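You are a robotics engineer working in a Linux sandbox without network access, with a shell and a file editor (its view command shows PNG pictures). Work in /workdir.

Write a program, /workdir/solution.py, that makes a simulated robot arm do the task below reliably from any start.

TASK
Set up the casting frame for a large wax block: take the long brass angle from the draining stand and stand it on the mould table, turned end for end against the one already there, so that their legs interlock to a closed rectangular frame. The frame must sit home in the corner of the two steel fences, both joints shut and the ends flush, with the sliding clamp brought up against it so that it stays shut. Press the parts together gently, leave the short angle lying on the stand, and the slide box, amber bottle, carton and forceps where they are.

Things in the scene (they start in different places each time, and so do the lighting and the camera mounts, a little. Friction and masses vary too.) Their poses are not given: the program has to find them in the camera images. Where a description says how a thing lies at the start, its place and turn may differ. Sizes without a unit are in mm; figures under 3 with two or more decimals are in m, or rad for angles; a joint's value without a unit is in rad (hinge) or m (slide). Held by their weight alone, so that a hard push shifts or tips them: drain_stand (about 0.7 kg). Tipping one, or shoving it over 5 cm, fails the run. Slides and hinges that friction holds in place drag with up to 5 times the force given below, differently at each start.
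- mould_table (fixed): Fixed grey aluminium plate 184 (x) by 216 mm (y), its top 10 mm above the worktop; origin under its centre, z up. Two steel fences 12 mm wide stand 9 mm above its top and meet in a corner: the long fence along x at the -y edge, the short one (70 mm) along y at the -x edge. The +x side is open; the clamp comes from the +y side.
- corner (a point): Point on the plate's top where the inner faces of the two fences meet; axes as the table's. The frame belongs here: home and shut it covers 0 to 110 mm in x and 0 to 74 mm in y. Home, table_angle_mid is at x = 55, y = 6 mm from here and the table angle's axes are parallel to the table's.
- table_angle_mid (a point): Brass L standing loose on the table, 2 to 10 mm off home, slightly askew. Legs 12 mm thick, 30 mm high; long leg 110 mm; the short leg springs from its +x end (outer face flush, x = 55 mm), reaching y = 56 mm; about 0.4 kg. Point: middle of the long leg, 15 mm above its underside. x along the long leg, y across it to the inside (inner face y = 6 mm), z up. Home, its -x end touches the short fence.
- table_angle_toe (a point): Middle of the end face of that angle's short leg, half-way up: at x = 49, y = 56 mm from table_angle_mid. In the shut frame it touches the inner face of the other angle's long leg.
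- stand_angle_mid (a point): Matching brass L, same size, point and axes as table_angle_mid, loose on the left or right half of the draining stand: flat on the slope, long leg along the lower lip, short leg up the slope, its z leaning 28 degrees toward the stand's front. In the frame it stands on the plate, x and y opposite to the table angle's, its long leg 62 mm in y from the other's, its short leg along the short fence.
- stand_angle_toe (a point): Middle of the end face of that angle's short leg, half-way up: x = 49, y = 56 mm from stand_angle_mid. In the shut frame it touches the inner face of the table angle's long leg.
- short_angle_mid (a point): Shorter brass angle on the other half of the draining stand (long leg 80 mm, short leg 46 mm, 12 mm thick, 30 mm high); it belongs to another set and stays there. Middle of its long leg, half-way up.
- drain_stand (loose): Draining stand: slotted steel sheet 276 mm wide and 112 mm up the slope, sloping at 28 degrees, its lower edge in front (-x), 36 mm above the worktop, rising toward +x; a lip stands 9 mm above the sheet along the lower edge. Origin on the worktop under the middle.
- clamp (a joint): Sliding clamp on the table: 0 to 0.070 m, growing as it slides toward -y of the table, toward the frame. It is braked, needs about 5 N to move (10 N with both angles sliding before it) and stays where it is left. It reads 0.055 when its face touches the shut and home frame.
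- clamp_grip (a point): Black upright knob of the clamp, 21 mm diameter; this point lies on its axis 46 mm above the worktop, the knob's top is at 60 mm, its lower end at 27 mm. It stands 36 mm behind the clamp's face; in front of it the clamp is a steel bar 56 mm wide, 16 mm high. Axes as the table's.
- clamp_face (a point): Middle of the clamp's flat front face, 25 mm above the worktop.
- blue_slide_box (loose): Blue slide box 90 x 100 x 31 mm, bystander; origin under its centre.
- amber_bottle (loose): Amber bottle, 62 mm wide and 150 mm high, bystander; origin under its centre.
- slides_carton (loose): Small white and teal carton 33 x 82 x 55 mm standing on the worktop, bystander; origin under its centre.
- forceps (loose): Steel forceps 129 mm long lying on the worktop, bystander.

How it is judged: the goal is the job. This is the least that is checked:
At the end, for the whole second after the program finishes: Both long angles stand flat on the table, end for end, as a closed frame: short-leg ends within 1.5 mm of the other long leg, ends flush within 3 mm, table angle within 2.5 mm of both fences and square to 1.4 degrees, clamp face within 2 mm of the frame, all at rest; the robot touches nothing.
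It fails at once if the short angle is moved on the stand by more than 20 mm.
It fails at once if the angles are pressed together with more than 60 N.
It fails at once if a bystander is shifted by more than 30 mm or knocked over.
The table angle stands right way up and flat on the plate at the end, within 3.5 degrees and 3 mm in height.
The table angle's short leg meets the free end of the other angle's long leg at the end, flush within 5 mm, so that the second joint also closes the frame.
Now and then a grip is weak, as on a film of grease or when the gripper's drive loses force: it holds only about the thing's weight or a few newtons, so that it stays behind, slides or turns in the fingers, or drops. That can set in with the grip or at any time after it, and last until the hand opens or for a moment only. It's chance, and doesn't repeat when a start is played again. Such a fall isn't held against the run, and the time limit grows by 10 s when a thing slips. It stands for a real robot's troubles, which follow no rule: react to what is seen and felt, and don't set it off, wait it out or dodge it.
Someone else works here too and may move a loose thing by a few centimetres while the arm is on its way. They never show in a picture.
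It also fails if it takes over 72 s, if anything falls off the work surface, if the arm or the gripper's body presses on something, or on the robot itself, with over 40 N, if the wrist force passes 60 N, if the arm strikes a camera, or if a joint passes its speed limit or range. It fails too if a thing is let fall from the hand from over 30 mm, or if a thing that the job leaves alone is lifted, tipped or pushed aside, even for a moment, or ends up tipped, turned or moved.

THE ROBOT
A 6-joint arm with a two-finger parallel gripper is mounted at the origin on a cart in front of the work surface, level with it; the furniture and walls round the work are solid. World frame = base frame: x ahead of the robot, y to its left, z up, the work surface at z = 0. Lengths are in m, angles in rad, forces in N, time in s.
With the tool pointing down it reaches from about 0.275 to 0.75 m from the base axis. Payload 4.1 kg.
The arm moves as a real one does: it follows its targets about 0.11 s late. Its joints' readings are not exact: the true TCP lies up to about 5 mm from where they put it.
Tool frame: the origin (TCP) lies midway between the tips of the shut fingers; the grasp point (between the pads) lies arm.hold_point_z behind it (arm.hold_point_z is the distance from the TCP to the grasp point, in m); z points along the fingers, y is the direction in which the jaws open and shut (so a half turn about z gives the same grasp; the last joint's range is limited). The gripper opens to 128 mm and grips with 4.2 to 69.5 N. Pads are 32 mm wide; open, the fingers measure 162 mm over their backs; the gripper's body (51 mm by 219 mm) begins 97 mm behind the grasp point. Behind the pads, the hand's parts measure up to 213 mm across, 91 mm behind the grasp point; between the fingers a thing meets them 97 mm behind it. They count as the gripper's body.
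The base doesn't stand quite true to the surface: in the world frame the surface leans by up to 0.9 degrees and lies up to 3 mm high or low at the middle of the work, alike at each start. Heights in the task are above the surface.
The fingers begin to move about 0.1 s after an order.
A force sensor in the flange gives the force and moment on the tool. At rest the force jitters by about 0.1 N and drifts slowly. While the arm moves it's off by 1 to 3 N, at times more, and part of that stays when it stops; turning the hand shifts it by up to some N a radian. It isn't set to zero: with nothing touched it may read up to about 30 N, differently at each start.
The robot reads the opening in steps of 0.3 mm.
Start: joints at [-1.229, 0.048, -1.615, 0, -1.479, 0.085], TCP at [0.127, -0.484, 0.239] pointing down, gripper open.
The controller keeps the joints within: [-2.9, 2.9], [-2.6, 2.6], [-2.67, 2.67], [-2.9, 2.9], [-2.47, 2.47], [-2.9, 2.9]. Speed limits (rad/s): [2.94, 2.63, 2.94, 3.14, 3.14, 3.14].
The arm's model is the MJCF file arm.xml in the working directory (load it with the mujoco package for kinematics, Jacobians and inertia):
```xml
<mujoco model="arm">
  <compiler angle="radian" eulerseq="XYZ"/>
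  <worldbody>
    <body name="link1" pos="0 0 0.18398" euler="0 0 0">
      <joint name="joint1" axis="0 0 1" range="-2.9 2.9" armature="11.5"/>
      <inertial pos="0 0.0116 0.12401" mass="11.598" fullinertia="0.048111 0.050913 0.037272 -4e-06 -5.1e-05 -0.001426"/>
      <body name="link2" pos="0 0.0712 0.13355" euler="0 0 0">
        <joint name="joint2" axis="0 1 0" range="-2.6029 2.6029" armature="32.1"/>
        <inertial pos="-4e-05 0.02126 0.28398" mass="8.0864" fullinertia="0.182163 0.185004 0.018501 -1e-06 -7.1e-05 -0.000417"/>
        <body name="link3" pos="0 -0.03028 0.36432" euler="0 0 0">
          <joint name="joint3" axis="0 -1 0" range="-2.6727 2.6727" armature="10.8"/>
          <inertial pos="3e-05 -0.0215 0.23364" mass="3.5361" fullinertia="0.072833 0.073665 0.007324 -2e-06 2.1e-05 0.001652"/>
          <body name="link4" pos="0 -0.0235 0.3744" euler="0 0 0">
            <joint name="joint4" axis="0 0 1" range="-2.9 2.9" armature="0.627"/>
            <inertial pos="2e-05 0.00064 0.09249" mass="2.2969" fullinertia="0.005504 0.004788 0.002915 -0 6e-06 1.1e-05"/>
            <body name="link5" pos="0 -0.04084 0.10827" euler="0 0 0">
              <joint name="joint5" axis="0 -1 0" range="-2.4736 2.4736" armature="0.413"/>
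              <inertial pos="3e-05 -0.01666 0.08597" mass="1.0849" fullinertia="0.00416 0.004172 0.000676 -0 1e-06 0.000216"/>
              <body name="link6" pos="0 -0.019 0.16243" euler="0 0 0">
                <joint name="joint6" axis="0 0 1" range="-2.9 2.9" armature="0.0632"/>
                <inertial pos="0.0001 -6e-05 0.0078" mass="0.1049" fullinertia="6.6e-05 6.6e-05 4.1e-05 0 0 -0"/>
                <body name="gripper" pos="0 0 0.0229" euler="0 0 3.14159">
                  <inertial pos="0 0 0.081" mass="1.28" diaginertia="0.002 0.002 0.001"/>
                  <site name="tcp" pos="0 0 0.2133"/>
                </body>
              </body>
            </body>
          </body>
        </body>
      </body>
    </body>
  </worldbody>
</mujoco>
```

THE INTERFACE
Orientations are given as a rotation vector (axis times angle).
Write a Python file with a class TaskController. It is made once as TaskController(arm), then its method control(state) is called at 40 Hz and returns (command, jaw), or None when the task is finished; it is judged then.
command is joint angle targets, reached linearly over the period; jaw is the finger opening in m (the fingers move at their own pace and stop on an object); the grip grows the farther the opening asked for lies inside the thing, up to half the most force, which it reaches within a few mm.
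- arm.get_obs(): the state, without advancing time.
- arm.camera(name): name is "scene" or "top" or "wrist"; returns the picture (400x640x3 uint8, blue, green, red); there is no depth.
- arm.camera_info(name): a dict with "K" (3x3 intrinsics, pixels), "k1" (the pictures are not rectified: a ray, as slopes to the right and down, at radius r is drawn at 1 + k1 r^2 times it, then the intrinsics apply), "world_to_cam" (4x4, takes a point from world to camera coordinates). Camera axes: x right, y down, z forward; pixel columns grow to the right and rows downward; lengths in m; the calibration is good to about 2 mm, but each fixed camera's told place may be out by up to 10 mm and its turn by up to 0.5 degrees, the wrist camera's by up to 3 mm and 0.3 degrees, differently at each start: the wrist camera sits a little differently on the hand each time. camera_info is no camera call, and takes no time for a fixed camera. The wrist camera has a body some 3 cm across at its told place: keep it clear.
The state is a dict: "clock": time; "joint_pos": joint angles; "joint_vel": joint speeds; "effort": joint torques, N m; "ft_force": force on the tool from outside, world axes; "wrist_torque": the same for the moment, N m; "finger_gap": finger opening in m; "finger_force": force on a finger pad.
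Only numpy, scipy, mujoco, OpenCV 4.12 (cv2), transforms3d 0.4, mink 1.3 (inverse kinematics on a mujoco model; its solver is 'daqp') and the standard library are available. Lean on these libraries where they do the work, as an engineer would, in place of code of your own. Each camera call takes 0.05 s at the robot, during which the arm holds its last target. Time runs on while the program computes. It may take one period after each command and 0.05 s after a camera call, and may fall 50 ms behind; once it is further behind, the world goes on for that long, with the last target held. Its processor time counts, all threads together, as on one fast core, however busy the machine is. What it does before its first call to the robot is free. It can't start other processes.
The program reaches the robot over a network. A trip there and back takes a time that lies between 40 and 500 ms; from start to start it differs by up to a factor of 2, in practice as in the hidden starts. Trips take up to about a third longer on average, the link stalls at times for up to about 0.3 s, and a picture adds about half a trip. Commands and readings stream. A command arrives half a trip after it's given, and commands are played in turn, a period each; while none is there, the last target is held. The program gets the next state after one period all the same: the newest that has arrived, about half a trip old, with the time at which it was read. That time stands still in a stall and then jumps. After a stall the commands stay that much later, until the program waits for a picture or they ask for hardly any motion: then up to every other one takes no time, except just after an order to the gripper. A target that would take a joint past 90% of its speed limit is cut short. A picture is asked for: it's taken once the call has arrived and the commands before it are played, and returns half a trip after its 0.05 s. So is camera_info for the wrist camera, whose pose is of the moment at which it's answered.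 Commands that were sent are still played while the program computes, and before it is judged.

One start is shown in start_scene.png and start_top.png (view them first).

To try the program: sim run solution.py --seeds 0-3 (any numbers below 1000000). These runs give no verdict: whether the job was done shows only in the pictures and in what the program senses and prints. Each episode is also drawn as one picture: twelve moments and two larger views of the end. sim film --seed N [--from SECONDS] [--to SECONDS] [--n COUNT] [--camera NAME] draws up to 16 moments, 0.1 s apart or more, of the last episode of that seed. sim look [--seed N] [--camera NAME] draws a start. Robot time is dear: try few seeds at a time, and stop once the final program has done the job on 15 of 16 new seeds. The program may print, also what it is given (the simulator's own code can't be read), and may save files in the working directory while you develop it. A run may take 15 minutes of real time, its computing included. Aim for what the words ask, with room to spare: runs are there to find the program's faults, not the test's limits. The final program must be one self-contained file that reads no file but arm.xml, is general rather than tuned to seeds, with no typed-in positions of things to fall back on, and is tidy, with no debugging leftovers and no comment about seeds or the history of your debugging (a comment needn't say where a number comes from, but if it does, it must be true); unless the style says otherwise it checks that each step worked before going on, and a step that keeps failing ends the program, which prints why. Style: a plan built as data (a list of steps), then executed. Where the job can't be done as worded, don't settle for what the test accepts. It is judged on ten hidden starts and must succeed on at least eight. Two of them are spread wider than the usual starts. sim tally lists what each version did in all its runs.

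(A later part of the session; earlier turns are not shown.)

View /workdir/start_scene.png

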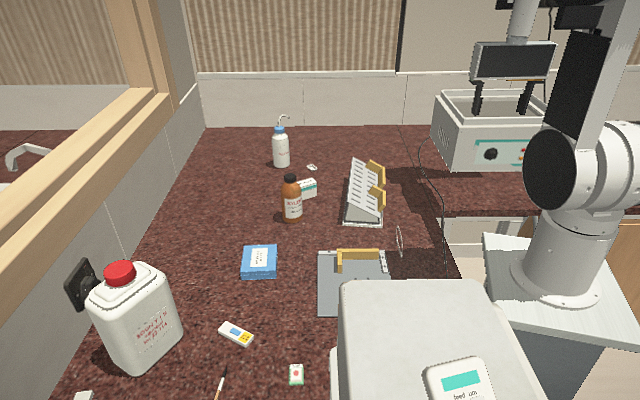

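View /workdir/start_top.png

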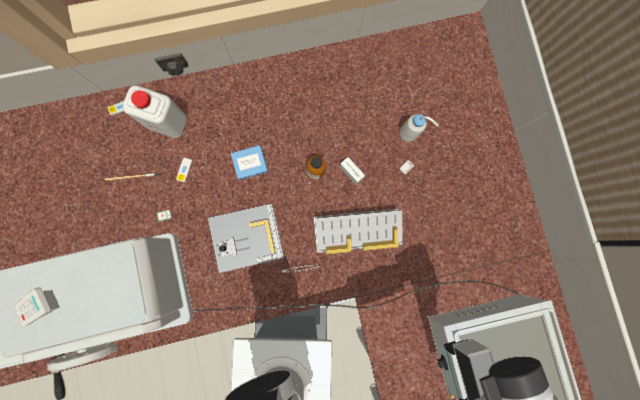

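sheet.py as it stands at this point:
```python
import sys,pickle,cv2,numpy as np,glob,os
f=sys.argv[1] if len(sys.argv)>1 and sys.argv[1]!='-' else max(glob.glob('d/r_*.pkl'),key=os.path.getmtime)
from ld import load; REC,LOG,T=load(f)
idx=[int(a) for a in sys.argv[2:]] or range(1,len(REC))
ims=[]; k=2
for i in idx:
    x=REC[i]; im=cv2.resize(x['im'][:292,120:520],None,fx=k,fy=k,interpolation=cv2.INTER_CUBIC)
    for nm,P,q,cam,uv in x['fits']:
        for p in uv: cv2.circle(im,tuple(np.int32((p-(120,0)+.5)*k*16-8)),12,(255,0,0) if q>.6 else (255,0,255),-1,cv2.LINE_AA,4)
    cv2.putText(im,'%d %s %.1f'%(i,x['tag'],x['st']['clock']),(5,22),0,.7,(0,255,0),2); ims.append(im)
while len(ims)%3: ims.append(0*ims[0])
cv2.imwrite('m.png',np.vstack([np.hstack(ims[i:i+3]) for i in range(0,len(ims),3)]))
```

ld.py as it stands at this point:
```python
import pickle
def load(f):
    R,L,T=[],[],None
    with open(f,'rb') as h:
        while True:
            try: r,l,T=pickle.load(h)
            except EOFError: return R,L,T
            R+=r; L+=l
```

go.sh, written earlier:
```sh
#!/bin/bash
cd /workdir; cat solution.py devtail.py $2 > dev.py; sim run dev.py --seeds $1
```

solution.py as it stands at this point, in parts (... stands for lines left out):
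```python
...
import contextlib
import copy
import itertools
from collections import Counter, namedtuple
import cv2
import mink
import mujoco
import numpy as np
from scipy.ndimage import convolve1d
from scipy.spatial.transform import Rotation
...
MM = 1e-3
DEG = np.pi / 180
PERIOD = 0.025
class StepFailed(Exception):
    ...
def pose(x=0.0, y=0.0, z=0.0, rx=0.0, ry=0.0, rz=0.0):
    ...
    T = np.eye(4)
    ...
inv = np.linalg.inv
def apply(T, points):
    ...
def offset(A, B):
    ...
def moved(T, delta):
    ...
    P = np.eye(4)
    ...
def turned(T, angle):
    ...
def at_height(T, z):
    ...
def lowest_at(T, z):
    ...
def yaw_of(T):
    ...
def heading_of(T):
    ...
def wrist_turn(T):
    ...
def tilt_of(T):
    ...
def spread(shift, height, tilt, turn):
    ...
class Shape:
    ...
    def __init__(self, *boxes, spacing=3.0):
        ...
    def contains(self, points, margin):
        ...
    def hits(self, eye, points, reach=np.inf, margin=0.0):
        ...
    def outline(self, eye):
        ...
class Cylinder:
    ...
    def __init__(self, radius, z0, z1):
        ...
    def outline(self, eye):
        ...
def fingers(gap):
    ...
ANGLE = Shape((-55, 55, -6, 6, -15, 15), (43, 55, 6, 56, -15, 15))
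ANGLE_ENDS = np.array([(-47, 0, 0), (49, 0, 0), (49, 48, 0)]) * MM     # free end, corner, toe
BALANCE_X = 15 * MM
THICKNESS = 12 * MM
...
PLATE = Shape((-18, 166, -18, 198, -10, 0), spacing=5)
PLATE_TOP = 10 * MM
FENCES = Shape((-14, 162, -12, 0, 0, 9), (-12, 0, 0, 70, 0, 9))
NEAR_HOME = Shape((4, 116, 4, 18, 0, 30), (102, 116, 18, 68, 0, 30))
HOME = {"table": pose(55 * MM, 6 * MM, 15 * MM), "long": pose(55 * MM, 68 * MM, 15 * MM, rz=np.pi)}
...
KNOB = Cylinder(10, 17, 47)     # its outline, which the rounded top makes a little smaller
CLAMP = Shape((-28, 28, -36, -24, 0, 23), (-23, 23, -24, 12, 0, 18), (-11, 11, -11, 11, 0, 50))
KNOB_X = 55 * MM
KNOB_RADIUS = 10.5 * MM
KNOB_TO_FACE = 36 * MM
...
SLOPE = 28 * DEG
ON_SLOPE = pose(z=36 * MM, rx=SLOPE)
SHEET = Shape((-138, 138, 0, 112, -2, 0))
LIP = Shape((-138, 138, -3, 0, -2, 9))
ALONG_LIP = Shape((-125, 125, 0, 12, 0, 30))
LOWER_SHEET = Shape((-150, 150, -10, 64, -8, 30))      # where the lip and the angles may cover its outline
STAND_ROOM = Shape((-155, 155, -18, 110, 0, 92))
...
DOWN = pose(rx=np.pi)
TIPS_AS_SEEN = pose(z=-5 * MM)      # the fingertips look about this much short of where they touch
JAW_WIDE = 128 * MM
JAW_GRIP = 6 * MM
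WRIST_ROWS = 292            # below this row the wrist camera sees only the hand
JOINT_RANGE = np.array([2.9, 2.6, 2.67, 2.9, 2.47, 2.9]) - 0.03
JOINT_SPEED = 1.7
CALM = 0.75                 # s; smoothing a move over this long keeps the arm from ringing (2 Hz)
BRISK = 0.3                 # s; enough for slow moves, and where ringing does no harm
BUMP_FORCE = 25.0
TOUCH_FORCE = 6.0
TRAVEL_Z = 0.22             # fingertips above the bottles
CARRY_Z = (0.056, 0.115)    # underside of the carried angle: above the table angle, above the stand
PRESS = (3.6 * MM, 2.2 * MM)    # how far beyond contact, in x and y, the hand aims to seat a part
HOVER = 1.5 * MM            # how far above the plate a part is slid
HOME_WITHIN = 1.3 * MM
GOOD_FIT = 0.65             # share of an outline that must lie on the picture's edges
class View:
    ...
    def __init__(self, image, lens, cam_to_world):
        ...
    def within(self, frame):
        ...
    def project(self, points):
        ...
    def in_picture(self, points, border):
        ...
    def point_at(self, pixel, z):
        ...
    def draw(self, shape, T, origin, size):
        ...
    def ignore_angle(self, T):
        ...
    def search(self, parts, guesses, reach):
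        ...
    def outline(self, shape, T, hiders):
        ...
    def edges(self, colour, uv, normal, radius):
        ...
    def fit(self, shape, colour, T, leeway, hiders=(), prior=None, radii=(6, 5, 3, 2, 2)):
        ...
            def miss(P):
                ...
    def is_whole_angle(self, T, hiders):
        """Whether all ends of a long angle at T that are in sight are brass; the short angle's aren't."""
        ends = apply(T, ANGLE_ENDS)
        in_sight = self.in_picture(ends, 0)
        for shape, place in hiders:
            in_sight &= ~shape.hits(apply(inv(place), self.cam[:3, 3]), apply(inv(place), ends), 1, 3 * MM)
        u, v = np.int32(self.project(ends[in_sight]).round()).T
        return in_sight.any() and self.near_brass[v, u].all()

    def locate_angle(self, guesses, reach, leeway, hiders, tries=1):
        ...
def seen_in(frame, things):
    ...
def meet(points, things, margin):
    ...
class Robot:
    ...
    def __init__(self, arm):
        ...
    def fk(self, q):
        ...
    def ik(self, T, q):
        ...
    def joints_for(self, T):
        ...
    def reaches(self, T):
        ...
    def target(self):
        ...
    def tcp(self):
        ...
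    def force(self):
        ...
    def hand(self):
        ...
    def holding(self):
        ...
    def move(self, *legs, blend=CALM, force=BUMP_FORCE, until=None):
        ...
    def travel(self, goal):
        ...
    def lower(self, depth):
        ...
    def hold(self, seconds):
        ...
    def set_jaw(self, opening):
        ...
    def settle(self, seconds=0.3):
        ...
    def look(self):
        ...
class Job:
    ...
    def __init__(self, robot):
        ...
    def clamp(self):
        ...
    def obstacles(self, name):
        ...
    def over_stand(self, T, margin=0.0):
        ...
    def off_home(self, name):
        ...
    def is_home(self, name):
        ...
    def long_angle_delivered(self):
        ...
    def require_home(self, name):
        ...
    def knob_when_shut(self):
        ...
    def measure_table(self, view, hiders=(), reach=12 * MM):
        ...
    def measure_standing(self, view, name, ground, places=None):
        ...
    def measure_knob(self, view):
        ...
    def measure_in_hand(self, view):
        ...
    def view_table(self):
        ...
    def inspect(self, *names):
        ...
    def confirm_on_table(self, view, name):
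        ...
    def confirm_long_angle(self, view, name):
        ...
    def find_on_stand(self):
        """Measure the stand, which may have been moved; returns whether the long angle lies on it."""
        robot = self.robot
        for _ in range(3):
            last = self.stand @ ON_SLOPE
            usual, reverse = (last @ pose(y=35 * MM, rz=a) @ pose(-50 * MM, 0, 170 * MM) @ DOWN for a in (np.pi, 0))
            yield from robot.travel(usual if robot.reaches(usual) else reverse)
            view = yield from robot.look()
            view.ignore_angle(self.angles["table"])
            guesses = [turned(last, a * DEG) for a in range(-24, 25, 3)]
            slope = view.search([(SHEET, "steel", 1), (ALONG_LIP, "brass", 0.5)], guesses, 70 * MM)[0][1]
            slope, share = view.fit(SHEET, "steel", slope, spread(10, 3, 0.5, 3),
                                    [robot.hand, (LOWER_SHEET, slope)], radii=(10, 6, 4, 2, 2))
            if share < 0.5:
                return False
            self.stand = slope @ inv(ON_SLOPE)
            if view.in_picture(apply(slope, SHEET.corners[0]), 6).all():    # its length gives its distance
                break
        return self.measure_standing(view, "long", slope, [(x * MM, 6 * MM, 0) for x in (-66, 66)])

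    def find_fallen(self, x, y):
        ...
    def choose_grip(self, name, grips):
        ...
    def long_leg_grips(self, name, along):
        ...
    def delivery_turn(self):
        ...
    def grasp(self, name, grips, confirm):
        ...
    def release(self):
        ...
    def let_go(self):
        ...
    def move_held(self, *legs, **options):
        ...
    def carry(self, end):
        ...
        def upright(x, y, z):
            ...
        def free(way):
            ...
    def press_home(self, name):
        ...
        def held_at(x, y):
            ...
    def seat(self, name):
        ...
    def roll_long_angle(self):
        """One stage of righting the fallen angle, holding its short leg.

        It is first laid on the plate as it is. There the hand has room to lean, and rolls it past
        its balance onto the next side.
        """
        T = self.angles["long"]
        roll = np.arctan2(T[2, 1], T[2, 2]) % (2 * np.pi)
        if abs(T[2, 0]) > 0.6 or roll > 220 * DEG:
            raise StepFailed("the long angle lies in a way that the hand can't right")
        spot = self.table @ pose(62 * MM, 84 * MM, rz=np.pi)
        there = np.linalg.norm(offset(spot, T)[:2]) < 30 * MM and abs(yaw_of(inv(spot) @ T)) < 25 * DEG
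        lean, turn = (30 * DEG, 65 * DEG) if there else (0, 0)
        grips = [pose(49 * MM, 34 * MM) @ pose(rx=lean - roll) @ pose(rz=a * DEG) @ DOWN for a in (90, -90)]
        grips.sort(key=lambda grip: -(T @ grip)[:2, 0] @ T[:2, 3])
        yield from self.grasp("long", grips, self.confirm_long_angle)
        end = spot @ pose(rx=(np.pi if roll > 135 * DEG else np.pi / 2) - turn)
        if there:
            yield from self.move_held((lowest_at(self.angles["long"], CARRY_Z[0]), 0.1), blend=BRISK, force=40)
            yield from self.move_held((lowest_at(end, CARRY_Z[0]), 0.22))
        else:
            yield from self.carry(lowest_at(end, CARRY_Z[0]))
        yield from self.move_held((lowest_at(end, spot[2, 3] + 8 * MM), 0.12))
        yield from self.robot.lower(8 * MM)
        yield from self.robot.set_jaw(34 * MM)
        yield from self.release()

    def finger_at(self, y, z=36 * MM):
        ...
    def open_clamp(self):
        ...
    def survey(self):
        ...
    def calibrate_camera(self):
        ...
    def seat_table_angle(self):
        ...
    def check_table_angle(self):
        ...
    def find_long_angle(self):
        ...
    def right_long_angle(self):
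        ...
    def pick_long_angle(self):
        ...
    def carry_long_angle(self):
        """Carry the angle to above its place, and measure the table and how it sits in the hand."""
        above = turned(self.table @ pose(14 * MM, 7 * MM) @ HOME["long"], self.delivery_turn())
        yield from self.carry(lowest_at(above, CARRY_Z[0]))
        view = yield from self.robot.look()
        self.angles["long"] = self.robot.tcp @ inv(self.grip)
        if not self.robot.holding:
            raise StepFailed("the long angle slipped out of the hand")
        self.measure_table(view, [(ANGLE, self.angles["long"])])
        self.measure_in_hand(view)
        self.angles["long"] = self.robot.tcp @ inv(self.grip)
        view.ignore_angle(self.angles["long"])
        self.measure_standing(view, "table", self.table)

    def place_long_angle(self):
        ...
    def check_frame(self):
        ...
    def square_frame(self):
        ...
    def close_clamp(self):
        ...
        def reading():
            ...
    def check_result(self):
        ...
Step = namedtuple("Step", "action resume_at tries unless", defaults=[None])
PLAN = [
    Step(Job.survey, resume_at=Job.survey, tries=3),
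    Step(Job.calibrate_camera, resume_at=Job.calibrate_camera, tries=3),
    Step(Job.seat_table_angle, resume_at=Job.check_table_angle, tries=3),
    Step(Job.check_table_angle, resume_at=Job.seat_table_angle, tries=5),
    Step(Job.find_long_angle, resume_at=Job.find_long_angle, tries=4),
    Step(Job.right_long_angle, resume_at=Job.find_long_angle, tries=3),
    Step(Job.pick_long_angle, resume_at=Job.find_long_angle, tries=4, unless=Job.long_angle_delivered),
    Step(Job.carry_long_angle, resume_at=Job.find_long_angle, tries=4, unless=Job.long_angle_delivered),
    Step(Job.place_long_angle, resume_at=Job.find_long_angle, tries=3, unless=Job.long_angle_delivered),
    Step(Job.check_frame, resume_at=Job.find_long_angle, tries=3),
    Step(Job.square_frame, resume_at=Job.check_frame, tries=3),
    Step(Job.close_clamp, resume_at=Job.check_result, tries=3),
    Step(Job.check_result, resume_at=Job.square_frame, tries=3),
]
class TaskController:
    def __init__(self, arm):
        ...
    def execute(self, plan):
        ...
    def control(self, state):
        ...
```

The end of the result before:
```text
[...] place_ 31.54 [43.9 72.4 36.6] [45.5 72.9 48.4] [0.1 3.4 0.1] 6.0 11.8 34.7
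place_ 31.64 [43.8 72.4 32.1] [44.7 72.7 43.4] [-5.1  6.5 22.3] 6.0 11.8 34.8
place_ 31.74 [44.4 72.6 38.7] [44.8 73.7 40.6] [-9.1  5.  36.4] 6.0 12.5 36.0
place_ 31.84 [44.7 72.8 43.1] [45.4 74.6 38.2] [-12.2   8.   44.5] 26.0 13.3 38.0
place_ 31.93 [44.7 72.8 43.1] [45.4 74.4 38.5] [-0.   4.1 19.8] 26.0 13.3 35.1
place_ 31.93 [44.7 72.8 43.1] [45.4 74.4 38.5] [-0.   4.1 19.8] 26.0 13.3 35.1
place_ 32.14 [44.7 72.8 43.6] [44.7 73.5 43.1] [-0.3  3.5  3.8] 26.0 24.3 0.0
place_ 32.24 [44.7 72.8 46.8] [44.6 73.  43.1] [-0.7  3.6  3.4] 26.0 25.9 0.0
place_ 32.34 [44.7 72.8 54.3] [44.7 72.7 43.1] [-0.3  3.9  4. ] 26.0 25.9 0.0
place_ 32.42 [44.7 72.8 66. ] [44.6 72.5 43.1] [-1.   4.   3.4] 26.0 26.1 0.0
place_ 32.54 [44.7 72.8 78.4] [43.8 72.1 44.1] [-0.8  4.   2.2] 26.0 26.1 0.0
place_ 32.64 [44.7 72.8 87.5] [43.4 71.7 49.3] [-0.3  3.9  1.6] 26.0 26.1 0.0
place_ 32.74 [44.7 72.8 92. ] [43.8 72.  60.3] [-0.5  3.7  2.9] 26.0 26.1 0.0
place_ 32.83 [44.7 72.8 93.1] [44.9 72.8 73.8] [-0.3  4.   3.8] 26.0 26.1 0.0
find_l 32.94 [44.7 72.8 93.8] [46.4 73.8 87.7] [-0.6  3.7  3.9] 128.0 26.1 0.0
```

```bash
cd /workdir && python sheet.py d/r_63205960020.pkl 3 5 7
```

View /workdir/m.png

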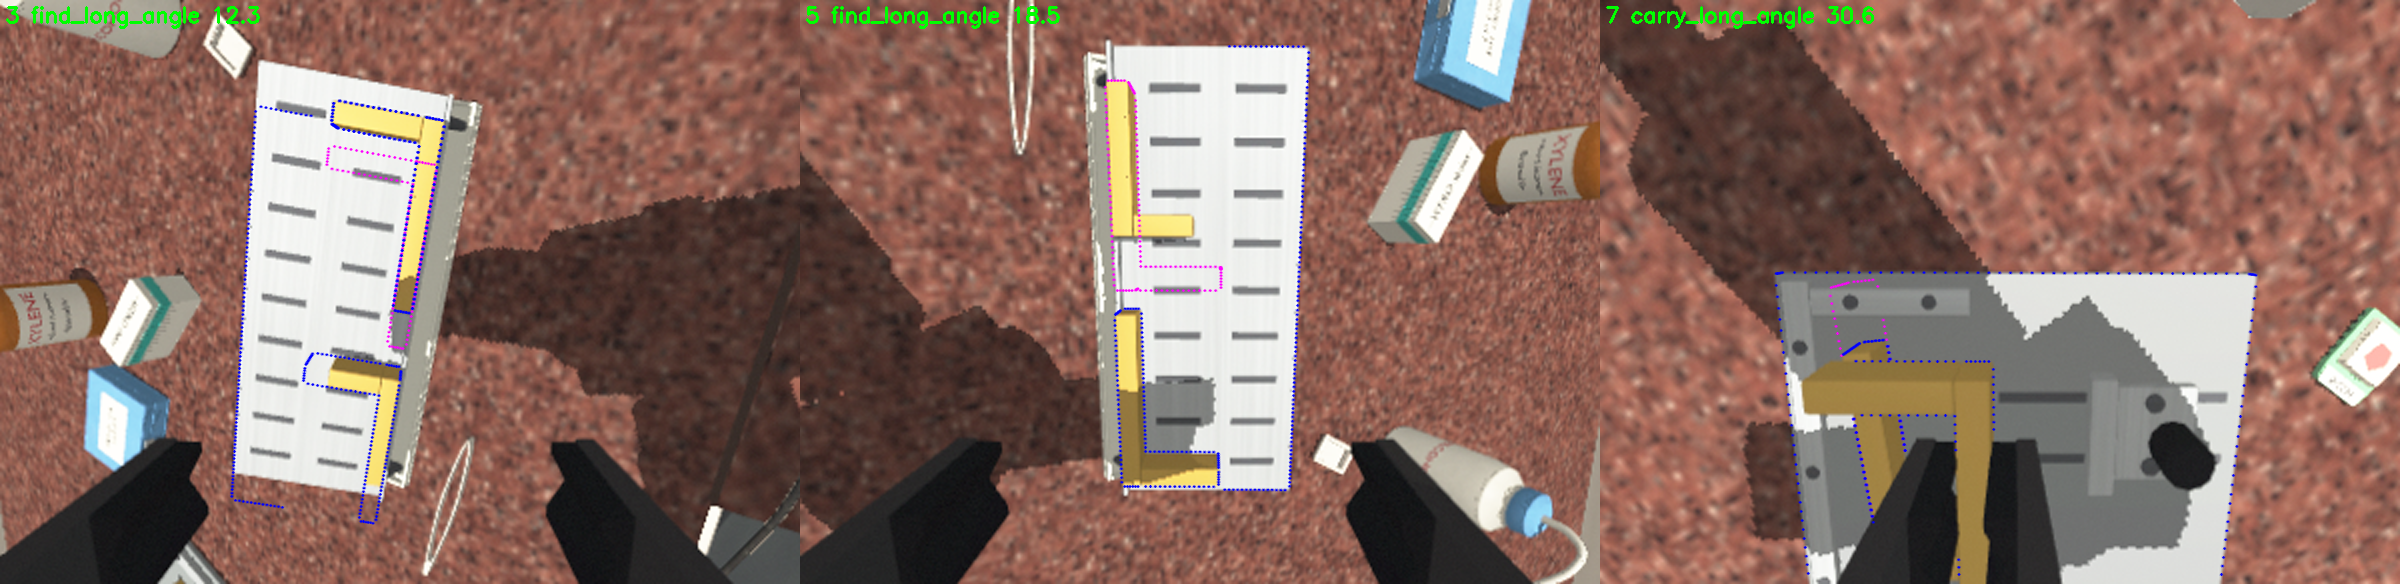

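```bash
cd /workdir && ls -t d/r_*.pkl | head -12; python - <<'E'
from solution import *
from ld import load
import glob,os
np.set_printoptions(precision=2,suppress=True,linewidth=160)
def show(T): return np.r_[T[:3,3]*1000,Rotation.from_matrix(T[:3,:3]).as_euler('xyz',degrees=True)].round(2)
for f in sorted(glob.glob('d/r_*.pkl'),key=os.path.getmtime)[-6:]:
    R,L,T=load(f); print(f,show(T))
    for i,r in enumerate(R):
        print('  ',i,r['tag'],'%.1f'%r['st']['clock'],' | '.join('%s %s %.2f'%(x[0],show(x[1])[[0,1,2,5]],x[2]) for x in r['fits'][:5]))
E
```

```text
d/r_7331927108.pkl
d/r_7332911028.pkl
d/r_7371846465.pkl
d/r_7296401248.pkl
d/r_63205960020.pkl
d/r_581972474.pkl
d/r_87456280097.pkl
d/r_57074231943.pkl
d/r_75608740013.pkl
d/r_24030642813.pkl
d/r_24944306021.pkl
d/r_24801151710.pkl
d/r_581972474.pkl [446.79 117.61  10.39  -0.43  -0.18 -15.83]
   0 survey 0.0 plate [452.22 129.81  10.   -14.83] 1.00
   1 calibrate_camera 3.7 fingers [ 0.49 -2.19 -3.66  0.16] 0.77 | plate [446.61 117.6   10.19 -15.75] 0.99 | knob [ 54.57 162.25  -0.     0.  ] 1.00 | angle [60.44 10.56 14.89  0.3 ] 0.99
   2 seat_table_angle 5.3 plate [447.2  117.92  10.53 -15.77] 0.96 | angle [60.22 10.86 14.87  0.25] 1.00
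   3 check_table_angle 11.3 plate [447.03 117.45  10.82 -15.77] 0.99 | knob [ 54.66 162.24  -0.     0.  ] 1.00 | angle [55.63  5.98 14.99  0.28] 1.00
   4 find_long_angle 14.2 sheet [ 443.32 -143.33   39.81 -114.77] 1.00 | angle [-70.69   6.01  14.84   0.07] 0.99 | angle [50.64  5.94 14.97 -0.26] 0.54
   5 pick_long_angle 16.4 angle [ 471.76  -78.34   55.2  -114.88] 1.00
   6 carry_long_angle 21.9 plate [446.9  117.96  11.2  -15.8 ] 1.00 | angle [  14.72    0.05    2.25 -179.75] 0.97 | angle [55.25  6.05 14.95  0.08] 0.99
   7 find_long_angle 25.0 angle [55.58  4.99 14.89 -0.14] 1.00 | angle [529.53 184.92  24.77 165.15] 1.00 | angle [523.69 186.84   5.83 -14.85] 0.74 | angle [529.76 184.81  26.2  -14.9 ] 0.62 | angle [467.9  150.75  20.39  74.97] 0.64
   8 check_frame 27.0 plate [446.77 117.56  10.53 -15.78] 0.99 | knob [ 54.66 162.26  -0.     0.  ] 1.00 | angle [55.79  5.99 14.94  0.33] 0.99 | angle [  61.63   88.1    14.93 -179.  ] 0.92
   9 square_frame 28.5 plate [446.84 118.01  11.17 -15.76] 1.00 | angle [  61.3    87.96   14.88 -179.01] 0.96
   10 square_frame 34.9 plate [446.77 117.61  11.02 -15.77] 0.99 | knob [ 54.76 162.07  -0.     0.  ] 1.00 | angle [55.67  5.67 14.87  0.02] 1.00 | angle [  55.38   67.92   14.93 -179.84] 0.92
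   11 check_result 42.7 plate [446.91 117.73  11.05 -15.78] 1.00 | knob [ 54.86 110.19   0.    -0.  ] 0.95 | angle [55.74  5.62 14.88  0.09] 0.99 | angle [  55.45   67.96   14.92 -179.83] 0.87
   12 reopen 50.1 plate [446.8  117.51  10.37 -15.81] 0.99 | knob [ 54.64 155.37  -0.     0.  ] 0.98 | angle [55.61  5.78 14.92  0.17] 0.99 | angle [  55.31   68.08   14.99 -179.86] 0.87
   13 reopen 57.6 plate [446.79 117.61  10.39 -15.83] 0.99 | knob [ 54.78 110.39   0.    -0.  ] 0.95 | angle [55.75  5.75 14.91  0.16] 0.99 | angle [  55.29   68.06   15.01 -179.83] 0.90
d/r_63205960020.pkl [551.63 151.92  10.32  -0.19  -0.16 -15.04]
   0 survey 0.0 plate [551.51 162.44  10.   -14.45] 1.00
   1 calibrate_camera 3.9 fingers [-0.68 -0.37 -5.34  0.08] 0.71 | plate [549.53 152.95  10.57 -14.94] 1.00 | knob [ 54.85 160.17  -0.     0.  ] 1.00 | angle [65.22 10.11 14.98  0.45] 0.99
   2 calibrate_camera 5.6 plate [549.64 153.11  10.4  -15.01] 0.96 | angle [64.78 10.22 15.01  0.37] 1.00
   3 find_long_angle 12.3 sheet [ 505.67 -235.19   38.29  -78.53] 0.83 | angle [-64.91   6.1   14.98  -0.24] 0.66 | angle [67.36  5.67 14.99 -0.16] 0.46 | angle [90.62  5.62 15.05 -0.19] 1.00 | angle [90.61  5.62 15.05 -0.22] 1.00
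   4 pick_long_angle 14.5 angle [ 529.21 -353.56   54.07  -78.78] 0.38
   5 find_long_angle 18.5 sheet [ 509.96 -260.57   39.32  -78.66] 1.00 | angle [66.66  5.88 14.85 -0.03] 0.95 | angle [-57.72   6.28  14.97   0.15] 0.50
   6 pick_long_angle 22.1 angle [ 522.23 -323.22   55.1   -78.49] 0.93
   7 carry_long_angle 30.6 plate [551.63 151.92  10.32 -15.04] 0.99 | angle [-15.17  -0.41   0.49   0.06] 0.76 | angle [39.75 27.34 14.96  6.07] 0.54 | angle [67.05 30.26 14.98  5.88] 0.97 | angle [67.1  30.31 14.98  6.3 ] 1.00
   8 find_long_angle 35.8 angle [65.4  29.14 14.97  5.97] 0.91 | angle [627.   216.96  30.52 161.33] 0.91 | angle [603.49 225.05  27.84 -18.64] 0.76 | angle [626.99 216.96  30.51 161.32] 0.91 | angle [602.97 224.98  30.37 -19.17] 0.73
d/r_7296401248.pkl [551.57  77.91  10.54  -0.17   0.04  -8.57]
   0 survey 0.0 plate [545.66  80.39  10.    -7.64] 1.00
   1 calibrate_camera 3.5 fingers [-0.67 -0.42 -4.85 -0.21] 0.75 | plate [551.37  78.    10.72  -8.65] 1.00 | knob [ 54.68 165.8   -0.     0.  ] 1.00 | angle [59.31  7.92 14.88 -0.27] 1.00
   2 seat_table_angle 5.1 plate [551.65  78.53  10.65  -8.65] 0.97 | angle [58.88  7.95 14.93 -0.57] 1.00
   3 check_table_angle 11.0 plate [551.39  77.73  10.08  -8.68] 0.99 | knob [ 54.76 165.95  -0.     0.  ] 1.00 | angle [55.32  6.34 15.03  0.25] 1.00
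   4 find_long_angle 14.3 sheet [ 542.77 -252.24   39.6   -77.03] 0.99 | angle [-69.69   6.25  14.84   0.1 ] 1.00 | angle [56.91  6.31 14.97 -0.14] 0.53
   5 pick_long_angle 16.2 angle [ 526.47 -184.61   54.94  -77.09] 0.97
   6 carry_long_angle 22.8 plate [550.97  78.25  11.09  -8.64] 0.96 | angle [  15.14   -0.38   -2.27 -179.81] 0.97 | angle [54.83  6.09 14.9  -0.05] 1.00
   7 check_frame 29.4 plate [551.47  78.08  11.    -8.6 ] 1.00 | knob [ 54.76 165.49  -0.     0.  ] 1.00 | angle [55.24  5.84 14.96 -0.01] 1.00 | angle [  54.98   68.26   15.02 -179.84] 1.00
   8 check_result 38.1 plate [551.57  77.91  10.54  -8.57] 1.00 | knob [ 54.73 110.75  -0.     0.  ] 1.00 | angle [55.12  5.99 15.02 -0.08] 1.00 | angle [ 55.07  68.21  15.06 179.92] 0.92
d/r_7371846465.pkl [535.92 167.18  10.04  -0.23  -0.12  -3.88]
   0 survey 0.0 plate [528.49 166.57  10.    -3.21] 1.00
   1 calibrate_camera 3.8 fingers [ 1.46  0.36 -2.14 -0.04] 0.82 | plate [535.65 167.14   9.97  -3.9 ] 1.00 | knob [ 54.69 163.04  -0.     0.  ] 1.00 | angle [62.93  9.82 15.01  1.69] 1.00
   2 seat_table_angle 5.5 plate [535.7  167.69  10.04  -3.9 ] 0.96 | angle [62.71  9.93 14.79  1.73] 1.00
   3 check_table_angle 11.7 plate [535.71 167.16  10.31  -3.91] 1.00 | knob [ 54.82 162.92  -0.     0.  ] 1.00 | angle [55.28  5.85 14.93  0.31] 1.00
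   4 find_long_angle 14.1 sheet [ 557.32 -172.25   38.31  -65.13] 1.00 | angle [69.65  5.83 14.95 -0.13] 0.96 | angle [-81.45   6.24  14.97   0.15] 0.66
   5 pick_long_angle 16.2 angle [ 585.15 -235.08   54.23  -65.09] 1.00
   6 carry_long_angle 24.6 plate [537.48 166.53  10.45  -3.81] 1.00 | angle [-15.54  -0.58   1.55   0.02] 1.00 | angle [55.02  5.94 14.91  0.07] 0.96
   7 check_frame 33.2 plate [535.74 167.06   9.79  -3.92] 1.00 | knob [ 54.54 163.1   -0.     0.  ] 1.00 | angle [54.93  6.09 14.99  0.06] 1.00 | angle [ 54.77  68.56  15.05 179.95] 0.87
   8 check_result 42.1 plate [535.92 167.18  10.04  -3.88] 1.00 | knob [ 54.54 110.52  -0.     0.  ] 1.00 | angle [54.89  5.92 15.01 -0.05] 1.00 | angle [ 54.8   68.13  15.03 179.93] 0.87
d/r_7332911028.pkl [428.74 104.64  10.46  -0.05   0.26   6.55]
   0 survey 0.0 plate [419.02 114.04  10.     6.99] 1.00
   1 calibrate_camera 3.5 fingers [-1.32 -1.51 -4.6   0.02] 0.68 | plate [428.6  104.61  10.43   6.58] 1.00 | knob [ 55.01 159.07  -0.     0.  ] 1.00 | angle [64.1   9.96 14.94 -1.33] 1.00
   2 seat_table_angle 5.1 plate [429.13 105.21  10.79   6.57] 0.96 | angle [63.77 10.13 14.91 -1.56] 1.00
   3 check_table_angle 11.3 plate [428.71 104.44   9.85   6.59] 1.00 | knob [ 55.05 159.49  -0.     0.  ] 1.00 | angle [55.66  6.3  15.02  0.19] 1.00
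   4 find_long_angle 13.6 sheet [ 433.66 -172.96   38.77  -73.6 ] 1.00 | angle [69.34  6.08 14.9  -0.07] 0.94 | angle [-80.8    6.28  14.98   0.15] 0.64
   5 pick_long_angle 15.8 angle [ 452.37 -239.68   54.62  -73.5 ] 0.95
   6 carry_long_angle 24.4 plate [432.   104.14  10.21   6.62] 1.00 | angle [-15.41  -0.65   1.89   0.12] 0.98 | angle [55.37  6.53 14.96 -0.1 ] 0.66 | angle [55.37  6.53 14.96 -0.1 ] 0.66 | angle [55.35  6.53 14.96 -0.16] 0.66
   7 check_frame 31.5 plate [428.88 104.72  10.55   6.57] 1.00 | knob [ 54.59 159.39  -0.     0.  ] 1.00 | angle [55.32  6.16 14.92  0.05] 1.00 | angle [ 69.5   78.03  15.   171.91] 1.00
   8 square_frame 33.0 plate [428.73 105.19  10.79   6.59] 1.00 | angle [ 69.73  78.    14.88 171.99] 0.94
   9 square_frame 40.0 plate [428.47 104.73  10.55   6.57] 1.00 | knob [ 55.05 159.1   -0.     0.  ] 1.00 | angle [55.63  5.77 14.94  0.02] 1.00 | angle [  55.12   68.36   15.04 -179.99] 1.00
   10 check_result 47.7 plate [428.74 104.64  10.46   6.55] 1.00 | knob [ 54.77 110.77  -0.     0.  ] 1.00 | angle [55.42  5.97 14.95  0.04] 1.00 | angle [ 54.97  68.19  15.01 179.95] 0.96
d/r_7331927108.pkl [508.31 128.38  11.37  -0.68  -0.3  -16.6 ]
   0 survey 0.0 plate [503.56 142.4   10.   -15.67] 1.00
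   1 calibrate_camera 3.6 fingers [ 2.46 -1.87 -2.44  0.07] 0.76 | plate [507.74 127.88  10.48 -16.59] 1.00 | knob [ 54.73 159.39  -0.     0.  ] 1.00 | angle [58.54  9.23 14.89  2.13] 1.00
   2 seat_table_angle 5.2 plate [507.98 128.51  10.5  -16.62] 0.96 | angle [58.33  9.26 14.84  2.09] 1.00
   3 check_table_angle 11.2 plate [508.07 128.08  11.5  -16.58] 1.00 | knob [ 54.66 159.24  -0.     0.  ] 1.00 | angle [55.14  5.82 14.84  0.2 ] 1.00
   4 find_long_angle 13.5 sheet [ 425.21 -179.6    38.73  -66.3 ] 0.83 | angle [-64.74   6.36  14.96   0.05] 0.65 | angle [76.7   5.83 14.97 -0.12] 0.51 | angle [90.2   5.81 14.92 -0.09] 0.88 | angle [90.18  5.82 14.93 -0.15] 0.88
   5 pick_long_angle 15.7 angle [ 460.49 -261.47   54.53  -66.17] 1.00
   6 carry_long_angle 24.2 plate [509.21 127.88  11.26 -16.62] 0.98 | angle [-15.36  -0.6    1.23  -0.03] 1.00 | angle [55.22  5.64 14.9   0.19] 0.94
   7 check_frame 32.6 plate [507.76 128.05  10.78 -16.58] 1.00 | knob [ 54.8  159.34  -0.     0.  ] 1.00 | angle [55.19  5.97 14.88  0.19] 1.00 | angle [  55.73   69.29   15.03 -179.74] 0.97
   8 square_frame 34.0 plate [507.61 128.6   11.03 -16.65] 1.00 | angle [  55.52   69.23   14.81 -179.62] 1.00
   9 square_frame 39.9 plate [507.63 128.05  10.74 -16.6 ] 0.99 | knob [ 54.82 159.45  -0.     0.  ] 1.00 | angle [55.39  5.95 14.88  0.19] 1.00 | angle [ 55.05  68.35  14.94 179.97] 1.00
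   10 check_result 48.3 plate [508.31 128.38  11.37 -16.6 ] 0.99 | knob [ 54.49 110.18   0.     0.  ] 1.00 | angle [55.35  5.78 14.89  0.18] 1.00 | angle [ 55.04  67.97  14.97 179.97] 0.97
```

```bash
cd /workdir && cat > t_sheet.py <<'E'
from solution import *
from ld import load
import glob,os,time
exec(open('kin.py').read())
np.set_printoptions(precision=1,suppress=True,linewidth=160)
def show(T): return np.r_[T[:3,3]*1000,Rotation.from_matrix(T[:3,:3]).as_euler('xyz',degrees=True)].round(2)
rng=np.random.default_rng(0)
PARTS=[(SHEET, "steel", 1), (ALONG_LIP, "brass", 0.5)]
def old(view,last,hand):
    slope = view.search(PARTS, [turned(last, a * DEG) for a in range(-24, 25, 3)], 70 * MM)[0][1]
    return view.fit(SHEET, "steel", slope, spread(10, 3, 0.5, 3),[hand, (LOWER_SHEET, slope)], radii=(10, 6, 4, 2, 2))
def two(view,last,hand):
    slope = view.search(PARTS, [turned(last, a * DEG) for a in range(-24, 25, 3)], 70 * MM)[0][1]
    slope = view.search(PARTS[:1], [turned(slope, a * DEG) for a in (-1.5,0,1.5)], 35 * MM)[0][1]
    return view.fit(SHEET, "steel", slope, spread(10, 3, 0.5, 3),[hand, (LOWER_SHEET, slope)], radii=(10, 6, 4, 2, 2))
def multi(view,last,hand):
    slope = view.search(PARTS, [turned(last, a * DEG) for a in range(-24, 25, 3)], 70 * MM)[0][1]
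    return max((view.fit(SHEET, "steel", slope@pose(x*MM), spread(10, 3, 0.5, 3),[hand, (LOWER_SHEET, slope)], radii=(10, 6, 4, 2, 2)) for x in (0,-15,15)),key=lambda f:f[1])
for f in sorted(glob.glob('d/r_*.pkl'),key=os.path.getmtime)[-22:]:
    try: R,L,T=load(f)
    except Exception as e: continue
    for r in R:
        if r['fits'] and r['fits'][0][0]=='sheet' and r['im'].shape[0]==292:
            view=View(r['im'],r['lens'],r['cam']); hand=(fingers(r['st']['finger_gap']),fk(r['st']['joint_pos']))
            true,q=multi(view,r['fits'][0][1],hand)
            out=[]
            ls=[pose(*rng.uniform(-.035,.035,2))@turned(true,rng.uniform(-12,12)*DEG) for _ in range(8)]
            for fn in (old,two,multi):
                t=time.process_time(); e=[np.linalg.norm(offset(true,fn(view,l,hand)[0])[:3])*1e3 for l in ls]
                out.append('%s %d bad %.2fs'%(fn.__name__,sum(x>4 for x in e),(time.process_time()-t)/8))
            print(f,'%.2f %.2f'%(r['fits'][0][2],q),*out,sep=' | ')
E
python t_sheet.py
```

```text
d/r_225148874.pkl | 0.86 1.00 | old 1 bad 0.13s | two 0 bad 0.14s | multi 0 bad 0.16s
d/r_225148782.pkl | 1.00 1.00 | old 0 bad 0.13s | two 0 bad 0.14s | multi 0 bad 0.16s
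d/r_225330901.pkl | 1.00 1.00 | old 0 bad 0.14s | two 0 bad 0.13s | multi 0 bad 0.14s
d/r_225330769.pkl | 0.96 1.00 | old 0 bad 0.11s | two 0 bad 0.12s | multi 0 bad 0.13s
d/r_94106191281.pkl | 1.00 1.00 | old 1 bad 0.12s | two 0 bad 0.12s | multi 0 bad 0.14s
d/r_94807460965.pkl | 0.78 1.00 | old 0 bad 0.10s | two 0 bad 0.11s | multi 0 bad 0.12s
d/r_94191594089.pkl | 1.00 1.00 | old 3 bad 0.11s | two 0 bad 0.12s | multi 0 bad 0.13s
d/r_24829467327.pkl | 1.00 1.00 | old 0 bad 0.10s | two 0 bad 0.10s | multi 0 bad 0.12s
d/r_24801151710.pkl | 1.00 0.99 | old 0 bad 0.11s | two 0 bad 0.11s | multi 0 bad 0.12s
d/r_24944306021.pkl | 1.00 1.00 | old 0 bad 0.10s | two 0 bad 0.10s | multi 0 bad 0.12s
d/r_24030642813.pkl | 0.90 1.00 | old 1 bad 0.10s | two 0 bad 0.11s | multi 0 bad 0.12s
d/r_24030642813.pkl | 0.96 1.00 | old 0 bad 0.11s | two 0 bad 0.11s | multi 0 bad 0.13s
d/r_75608740013.pkl | 1.00 1.00 | old 0 bad 0.11s | two 0 bad 0.11s | multi 0 bad 0.12s
d/r_57074231943.pkl | 0.71 1.00 | old 0 bad 0.10s | two 0 bad 0.11s | multi 0 bad 0.12s
d/r_581972474.pkl | 1.00 1.00 | old 1 bad 0.11s | two 0 bad 0.12s | multi 0 bad 0.15s
d/r_63205960020.pkl | 0.83 1.00 | old 1 bad 0.12s | two 0 bad 0.12s | multi 0 bad 0.14s
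d/r_63205960020.pkl | 1.00 1.00 | old 0 bad 0.13s | two 0 bad 0.14s | multi 0 bad 0.16s
d/r_7296401248.pkl | 0.99 0.99 | old 0 bad 0.13s | two 0 bad 0.14s | multi 0 bad 0.15s
d/r_7371846465.pkl | 1.00 1.00 | old 2 bad 0.12s | two 2 bad 0.13s | multi 0 bad 0.14s
d/r_7332911028.pkl | 1.00 1.00 | old 2 bad 0.12s | two 0 bad 0.12s | multi 0 bad 0.15s
d/r_7331927108.pkl | 0.83 1.00 | old 2 bad 0.12s | two 0 bad 0.13s | multi 0 bad 0.15s
```

```bash
cd /workdir && python - <<'E'
from solution import *
from ld import load
exec(open('kin.py').read())
np.set_printoptions(precision=3,suppress=True,linewidth=160)
R,L,T=load('d/r_63205960020.pkl')
print(R[1]['mount'])
for tag,st,q,j in L[-30::6]:
    H=fk(st['joint_pos']); print(tag,st['clock'],H[:3,3],'z',H[:3,2],'x',H[:3,0],'cam',(H@R[1]['mount'])[:3,3],st['ft_force'])
E
sim film --seed 18 --from 36 --to 40 --n 6 --camera scene; ls -t *.png | head -3
```

```text
[[ 0.001 -0.962 -0.272  0.085]
 [ 1.     0.001  0.001  0.013]
 [-0.    -0.272  0.962 -0.193]
 [ 0.     0.     0.     1.   ]]
right_long_angle 36.2083 [0.582 0.192 0.16 ] z [-0. -0. -1.] x [ 0.95   0.314 -0.   ] cam [0.667 0.207 0.353] [-1.377 -8.285  0.82 ]
right_long_angle 36.3583 [0.581 0.192 0.16 ] z [-0.006 -0.018 -1.   ] x [ 0.941  0.339 -0.012] cam [0.666 0.212 0.353] [-2.739 -9.135  0.21 ]
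right_long_angle 36.4917 [0.58  0.198 0.162] z [-0.016 -0.077 -0.997] x [ 0.906  0.421 -0.046] cam [0.666 0.237 0.351] [-3.609 -7.464  1.285]
right_long_angle 36.6583 [0.579 0.214 0.16 ] z [-0.022 -0.214 -0.977] x [ 0.8    0.582 -0.145] cam [0.66  0.295 0.338] [-0.465 -8.948  3.198]
right_long_angle 36.8 [0.577 0.234 0.148] z [-0.002 -0.356 -0.934] x [ 0.659  0.703 -0.269] cam [0.644 0.355 0.309] [-1.51  -8.227  1.965]
picture: /workdir/pics/part_4_18.png
m.png
m2.png
start_scene.png
```

View /workdir/pics/part_4_18.png

View /workdir/start_scene.png

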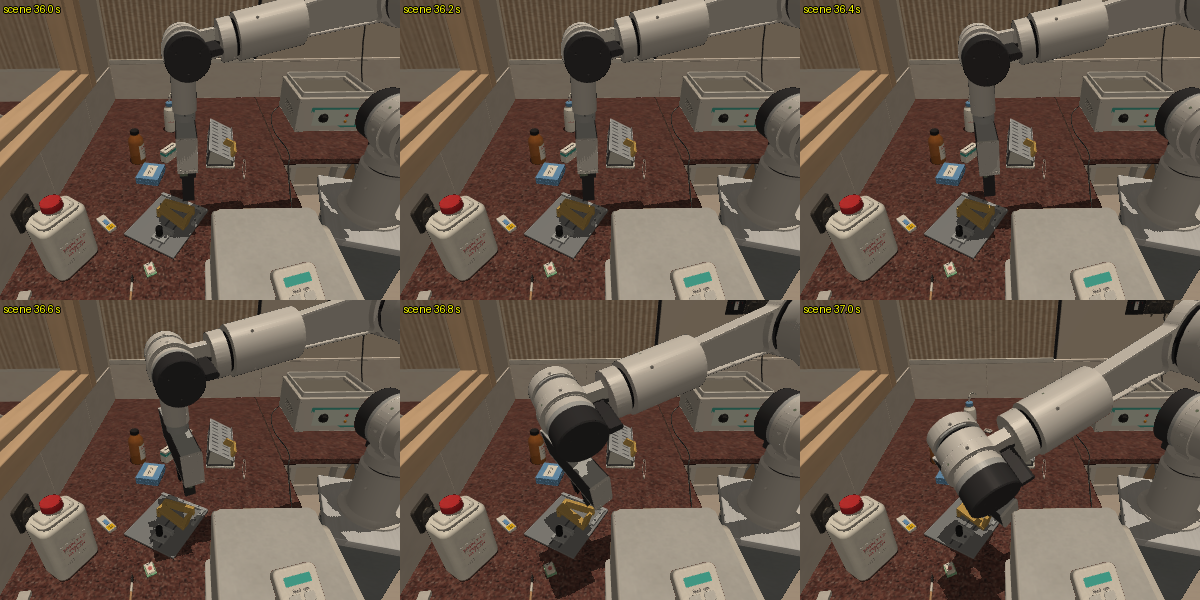

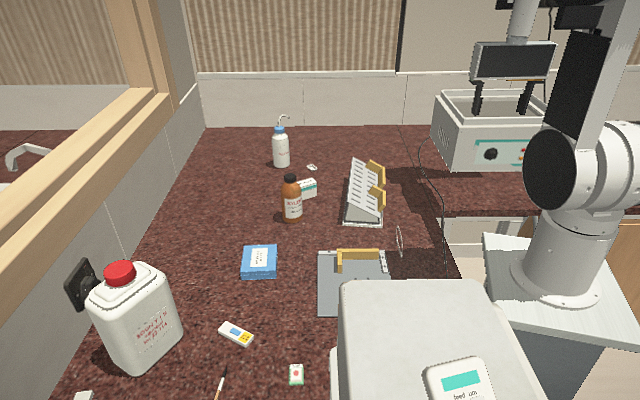

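```bash
cd /workdir && python - <<'E'
import re
s=open('solution.py').read()
def rep(a,b):
    global s
    assert s.count(a)==1,a
    s=s.replace(a,b)
rep("""        return in_sight.any() and self.near_brass[v, u].all()""","""        return self.near_brass[v, u].all()""")
rep("""            slope, share = view.fit(SHEET, "steel", slope, spread(10, 3, 0.5, 3),
                                    [robot.hand, (LOWER_SHEET, slope)], radii=(10, 6, 4, 2, 2))
""","""            fits = [view.fit(SHEET, "steel", slope @ pose(x * MM), spread(10, 3, 0.5, 3),
                             [robot.hand, (LOWER_SHEET, slope)], radii=(10, 6, 4, 2, 2))
                    for x in (0, -15, 15)]      # a slot may be taken for the sheet's end
            slope, share = max(fits, key=lambda fit: fit[1])
""")
rep("""        there = np.linalg.norm(offset(spot, T)[:2]) < 30 * MM and abs(yaw_of(inv(spot) @ T)) < 25 * DEG
        lean, turn = (30 * DEG, 65 * DEG) if there else (0, 0)
""","""        there = (np.linalg.norm(offset(spot, T)[:2]) < 30 * MM and abs(yaw_of(inv(spot) @ T)) < 25 * DEG
                 and abs(T[2, 0]) < 0.1)
        lean, turn = (15 * DEG, 58 * DEG) if there else (0, 0)
""")
rep('''        """Carry the angle to above its place, and measure the table and how it sits in the hand."""
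        above = turned(self.table @ pose(14 * MM, 7 * MM) @ HOME["long"], self.delivery_turn())
        yield from self.carry(lowest_at(above, CARRY_Z[0]))
        view = yield from self.robot.look()
        self.angles["long"] = self.robot.tcp @ inv(self.grip)
        if not self.robot.holding:
            raise StepFailed("the long angle slipped out of the hand")
        self.measure_table(view, [(ANGLE, self.angles["long"])])
        self.measure_in_hand(view)
        self.angles["long"] = self.robot.tcp @ inv(self.grip)
        view.ignore_angle(self.angles["long"])
        self.measure_standing(view, "table", self.table)
''','''        """Carry the angle to above its place; measure it in the hand, the table and the table angle.

        If the hand hides too much of the table angle, it looks again from a little further on.
        """
        for x, y in ((14, 7), (45, 30)):
            above = turned(self.table @ pose(x * MM, y * MM) @ HOME["long"], self.delivery_turn())
            yield from self.carry(lowest_at(above, CARRY_Z[0]))
            view = yield from self.robot.look()
            self.angles["long"] = self.robot.tcp @ inv(self.grip)
            if not self.robot.holding:
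                raise StepFailed("the long angle slipped out of the hand")
            self.measure_table(view, [(ANGLE, self.angles["long"])])
            self.measure_in_hand(view)
            self.angles["long"] = self.robot.tcp @ inv(self.grip)
            view.ignore_angle(self.angles["long"])
            if self.measure_standing(view, "table", self.table):
                return
        raise StepFailed("the table angle doesn't stand on the plate")
''')
open('solution.py','w').write(s)
E
grep -n "scene" *.py | head; python - <<'E'
import pickle,glob
print(glob.glob('/workdir/*.pkl'),glob.glob('/workdir/d/*')[:20])
E
```

```text
dev.py:517:    """What is known of the scene, and the steps of the plan."""
probe0.py:10:        for c in ('scene','top','wrist'):
probe1.py:14:        s.snap('top'); s.snap('scene')
probe1.py:24:        s.snap('wrist'); s.snap('scene')
solution.py:517:    """What is known of the scene, and the steps of the plan."""
[] ['/workdir/d/r_225330769.pkl', '/workdir/d/r_24944306021.pkl', '/workdir/d/p2_27818.pkl', '/workdir/d/run_224656486.pkl', '/workdir/d/r_7296401248.pkl', '/workdir/d/r_225330901.pkl', '/workdir/d/p1_5.png', '/workdir/d/p1_7.png', '/workdir/d/p1_0.png', '/workdir/d/r_581972474.pkl', '/workdir/d/r_225132075.pkl', '/workdir/d/p1_3.png', '/workdir/d/run_224656591.pkl', '/workdir/d/r_24801151710.pkl', '/workdir/d/r_57074231943.pkl', '/workdir/d/p1_6.png', '/workdir/d/r_7331927108.pkl', '/workdir/d/r_225132084.pkl', '/workdir/d/p1_4.png', '/workdir/d/r_225148874.pkl']
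```

```bash
cd /workdir && python - <<'E'
s=open('solution.py').read()
s=s.replace("        return self.near_brass[v, u].all()","        return in_sight.any() and self.near_brass[v, u].all()")
open('solution.py','w').write(s)
from ld import load
import glob,os
for f in sorted(glob.glob('d/r_*.pkl'),key=os.path.getmtime)[-9:]:
    R,L,T=load(f)
    c=[i for i,l in enumerate(L) if l[0]=='carry_long_angle']
    if c:
        d=[i for i in range(c[0],len(L)) if L[i][1]['finger_gap']>0.0128 or L[i][1]['finger_gap']<0.009]
        print(f,(d[0]-c[0])/40 if d else None,[r['tag'][:7] for r in R])
E
cat drop_at; ./go.sh 18 moved.py
```

```text
d/r_75608740013.pkl 1.5 ['survey', 'calibra', 'seat_ta', 'check_t', 'find_lo', 'pick_lo', 'find_lo', 'right_l', 'right_l', 'right_l', 'right_l', 'check_f', 'square_', 'square_', 'check_r']
d/r_57074231943.pkl 2.6 ['survey', 'calibra', 'seat_ta', 'check_t', 'find_lo', 'pick_lo', 'find_lo', 'pick_lo', 'carry_l', 'check_f', 'check_r']
d/r_581972474.pkl 3.45 ['survey', 'calibra', 'seat_ta', 'check_t', 'find_lo', 'pick_lo', 'carry_l', 'find_lo', 'check_f', 'square_', 'square_', 'check_r', 'reopen', 'reopen']
d/r_63205960020.pkl 7.35 ['survey', 'calibra', 'calibra', 'find_lo', 'pick_lo', 'find_lo', 'pick_lo', 'carry_l', 'find_lo']
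d/r_7296401248.pkl 8.9 ['survey', 'calibra', 'seat_ta', 'check_t', 'find_lo', 'pick_lo', 'carry_l', 'check_f', 'check_r']
d/r_7371846465.pkl 10.75 ['survey', 'calibra', 'seat_ta', 'check_t', 'find_lo', 'pick_lo', 'carry_l', 'check_f', 'check_r']
d/r_7332911028.pkl 9.5 ['survey', 'calibra', 'seat_ta', 'check_t', 'find_lo', 'pick_lo', 'carry_l', 'check_f', 'square_', 'square_', 'check_r']
d/r_7331927108.pkl 10.725 ['survey', 'calibra', 'seat_ta', 'check_t', 'find_lo', 'pick_lo', 'carry_l', 'check_f', 'square_', 'square_', 'check_r']
3.3
seed 18: stopped at 60.59 s: the force at the wrist passed 60 N (60.59 s, 1.48 s of it while the program computed)
  peaks (forces smoothed over 0.04 s; joint_speed as a share of its limit): {'wrist_N': 60.91, 'joint_speed': 0.54}
  printed:
      log /workdir/d/r_43846853529.pkl
      [3.9] calibrate_camera fingers [-0.66 -0.35 -5.41  0.08] table [549.51 153.    10.51  -0.34  -0.08 -14.95] A [65.25 10.12  0.48] knob 160.2 f0.71 p1.00 k1.00 a0.99
      [12.3] find_long_angle B [ 521.16 -324.4    55.     28.01    0.13  -78.73] on sheet [66.27  5.96 15.02 -0.2 ] stand moved [15.   -5.89  3.02  1.46] s0.84 s0.83 s1.00 a1.00 a0.42
      [14.5] pick_long_angle B [ 536.53 -349.86   54.97   28.01    0.13  -78.73] on sheet [66.27  5.96 15.02 -0.2 ] stand moved [42.74  4.82  2.99  1.46] a0.38
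    14.5 s, pick_long_angle: the long angle has moved.
      [19.9] find_long_angle B [ 521.27 -326.33   56.01   27.98    0.03  -78.7 ] on sheet [66.18  6.03 14.87 -0.03] stand moved [17.05 -6.05  4.07  1.33] s1.00 s0.65 s0.83 a0.91 a0.42
      [25.6] pick_long_angle B [ 521.78 -323.48   55.89   27.97    0.09  -78.52] on sheet [63.48  6.91 14.27  0.11] stand moved [17.05 -6.05  4.07  1.33] a1.00
      [34.3] carry_long_angle inhand [-15.29   0.44   0.31   0.05  -0.16 179.87] p0.97 a0.82 a0.98
    34.3 s, place_long_angle: there is no room for the long angle on the plate.
      [44.2] find_long_angle B [670.62 220.55  23.88   0.59  -1.63 164.9 ] on sheet [-440.71  214.85 -133.   -119.8 ] stand moved [17.05 -6.05  4.07  1.33] a1.00 a0.97 a0.61 a0.63 a0.60 a0.61 a0.63 a0.97 a0.97 a1.00
      [46.2] check_frame A [67.43 30.06  5.93] B [99.78 97.84  0.04] knob 160.3 p0.99 k1.00 a1.00 a1.00
    Seating the table angle again, [13.3 29.8] mm off home.
    Seating the long angle again, [44.9 29.9] mm off home.
    60.0 s, square_frame: the hand met something on its way.
      [60.3] check_frame A [55.97  5.27  0.22] B [100.08  97.73   0.03] knob 160.3 p0.97 a0.93
    60.3 s, check_frame: the hand met something on its way.
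seed 18 drawn, picture: /workdir/pics/film_34_18.png
1 run
```

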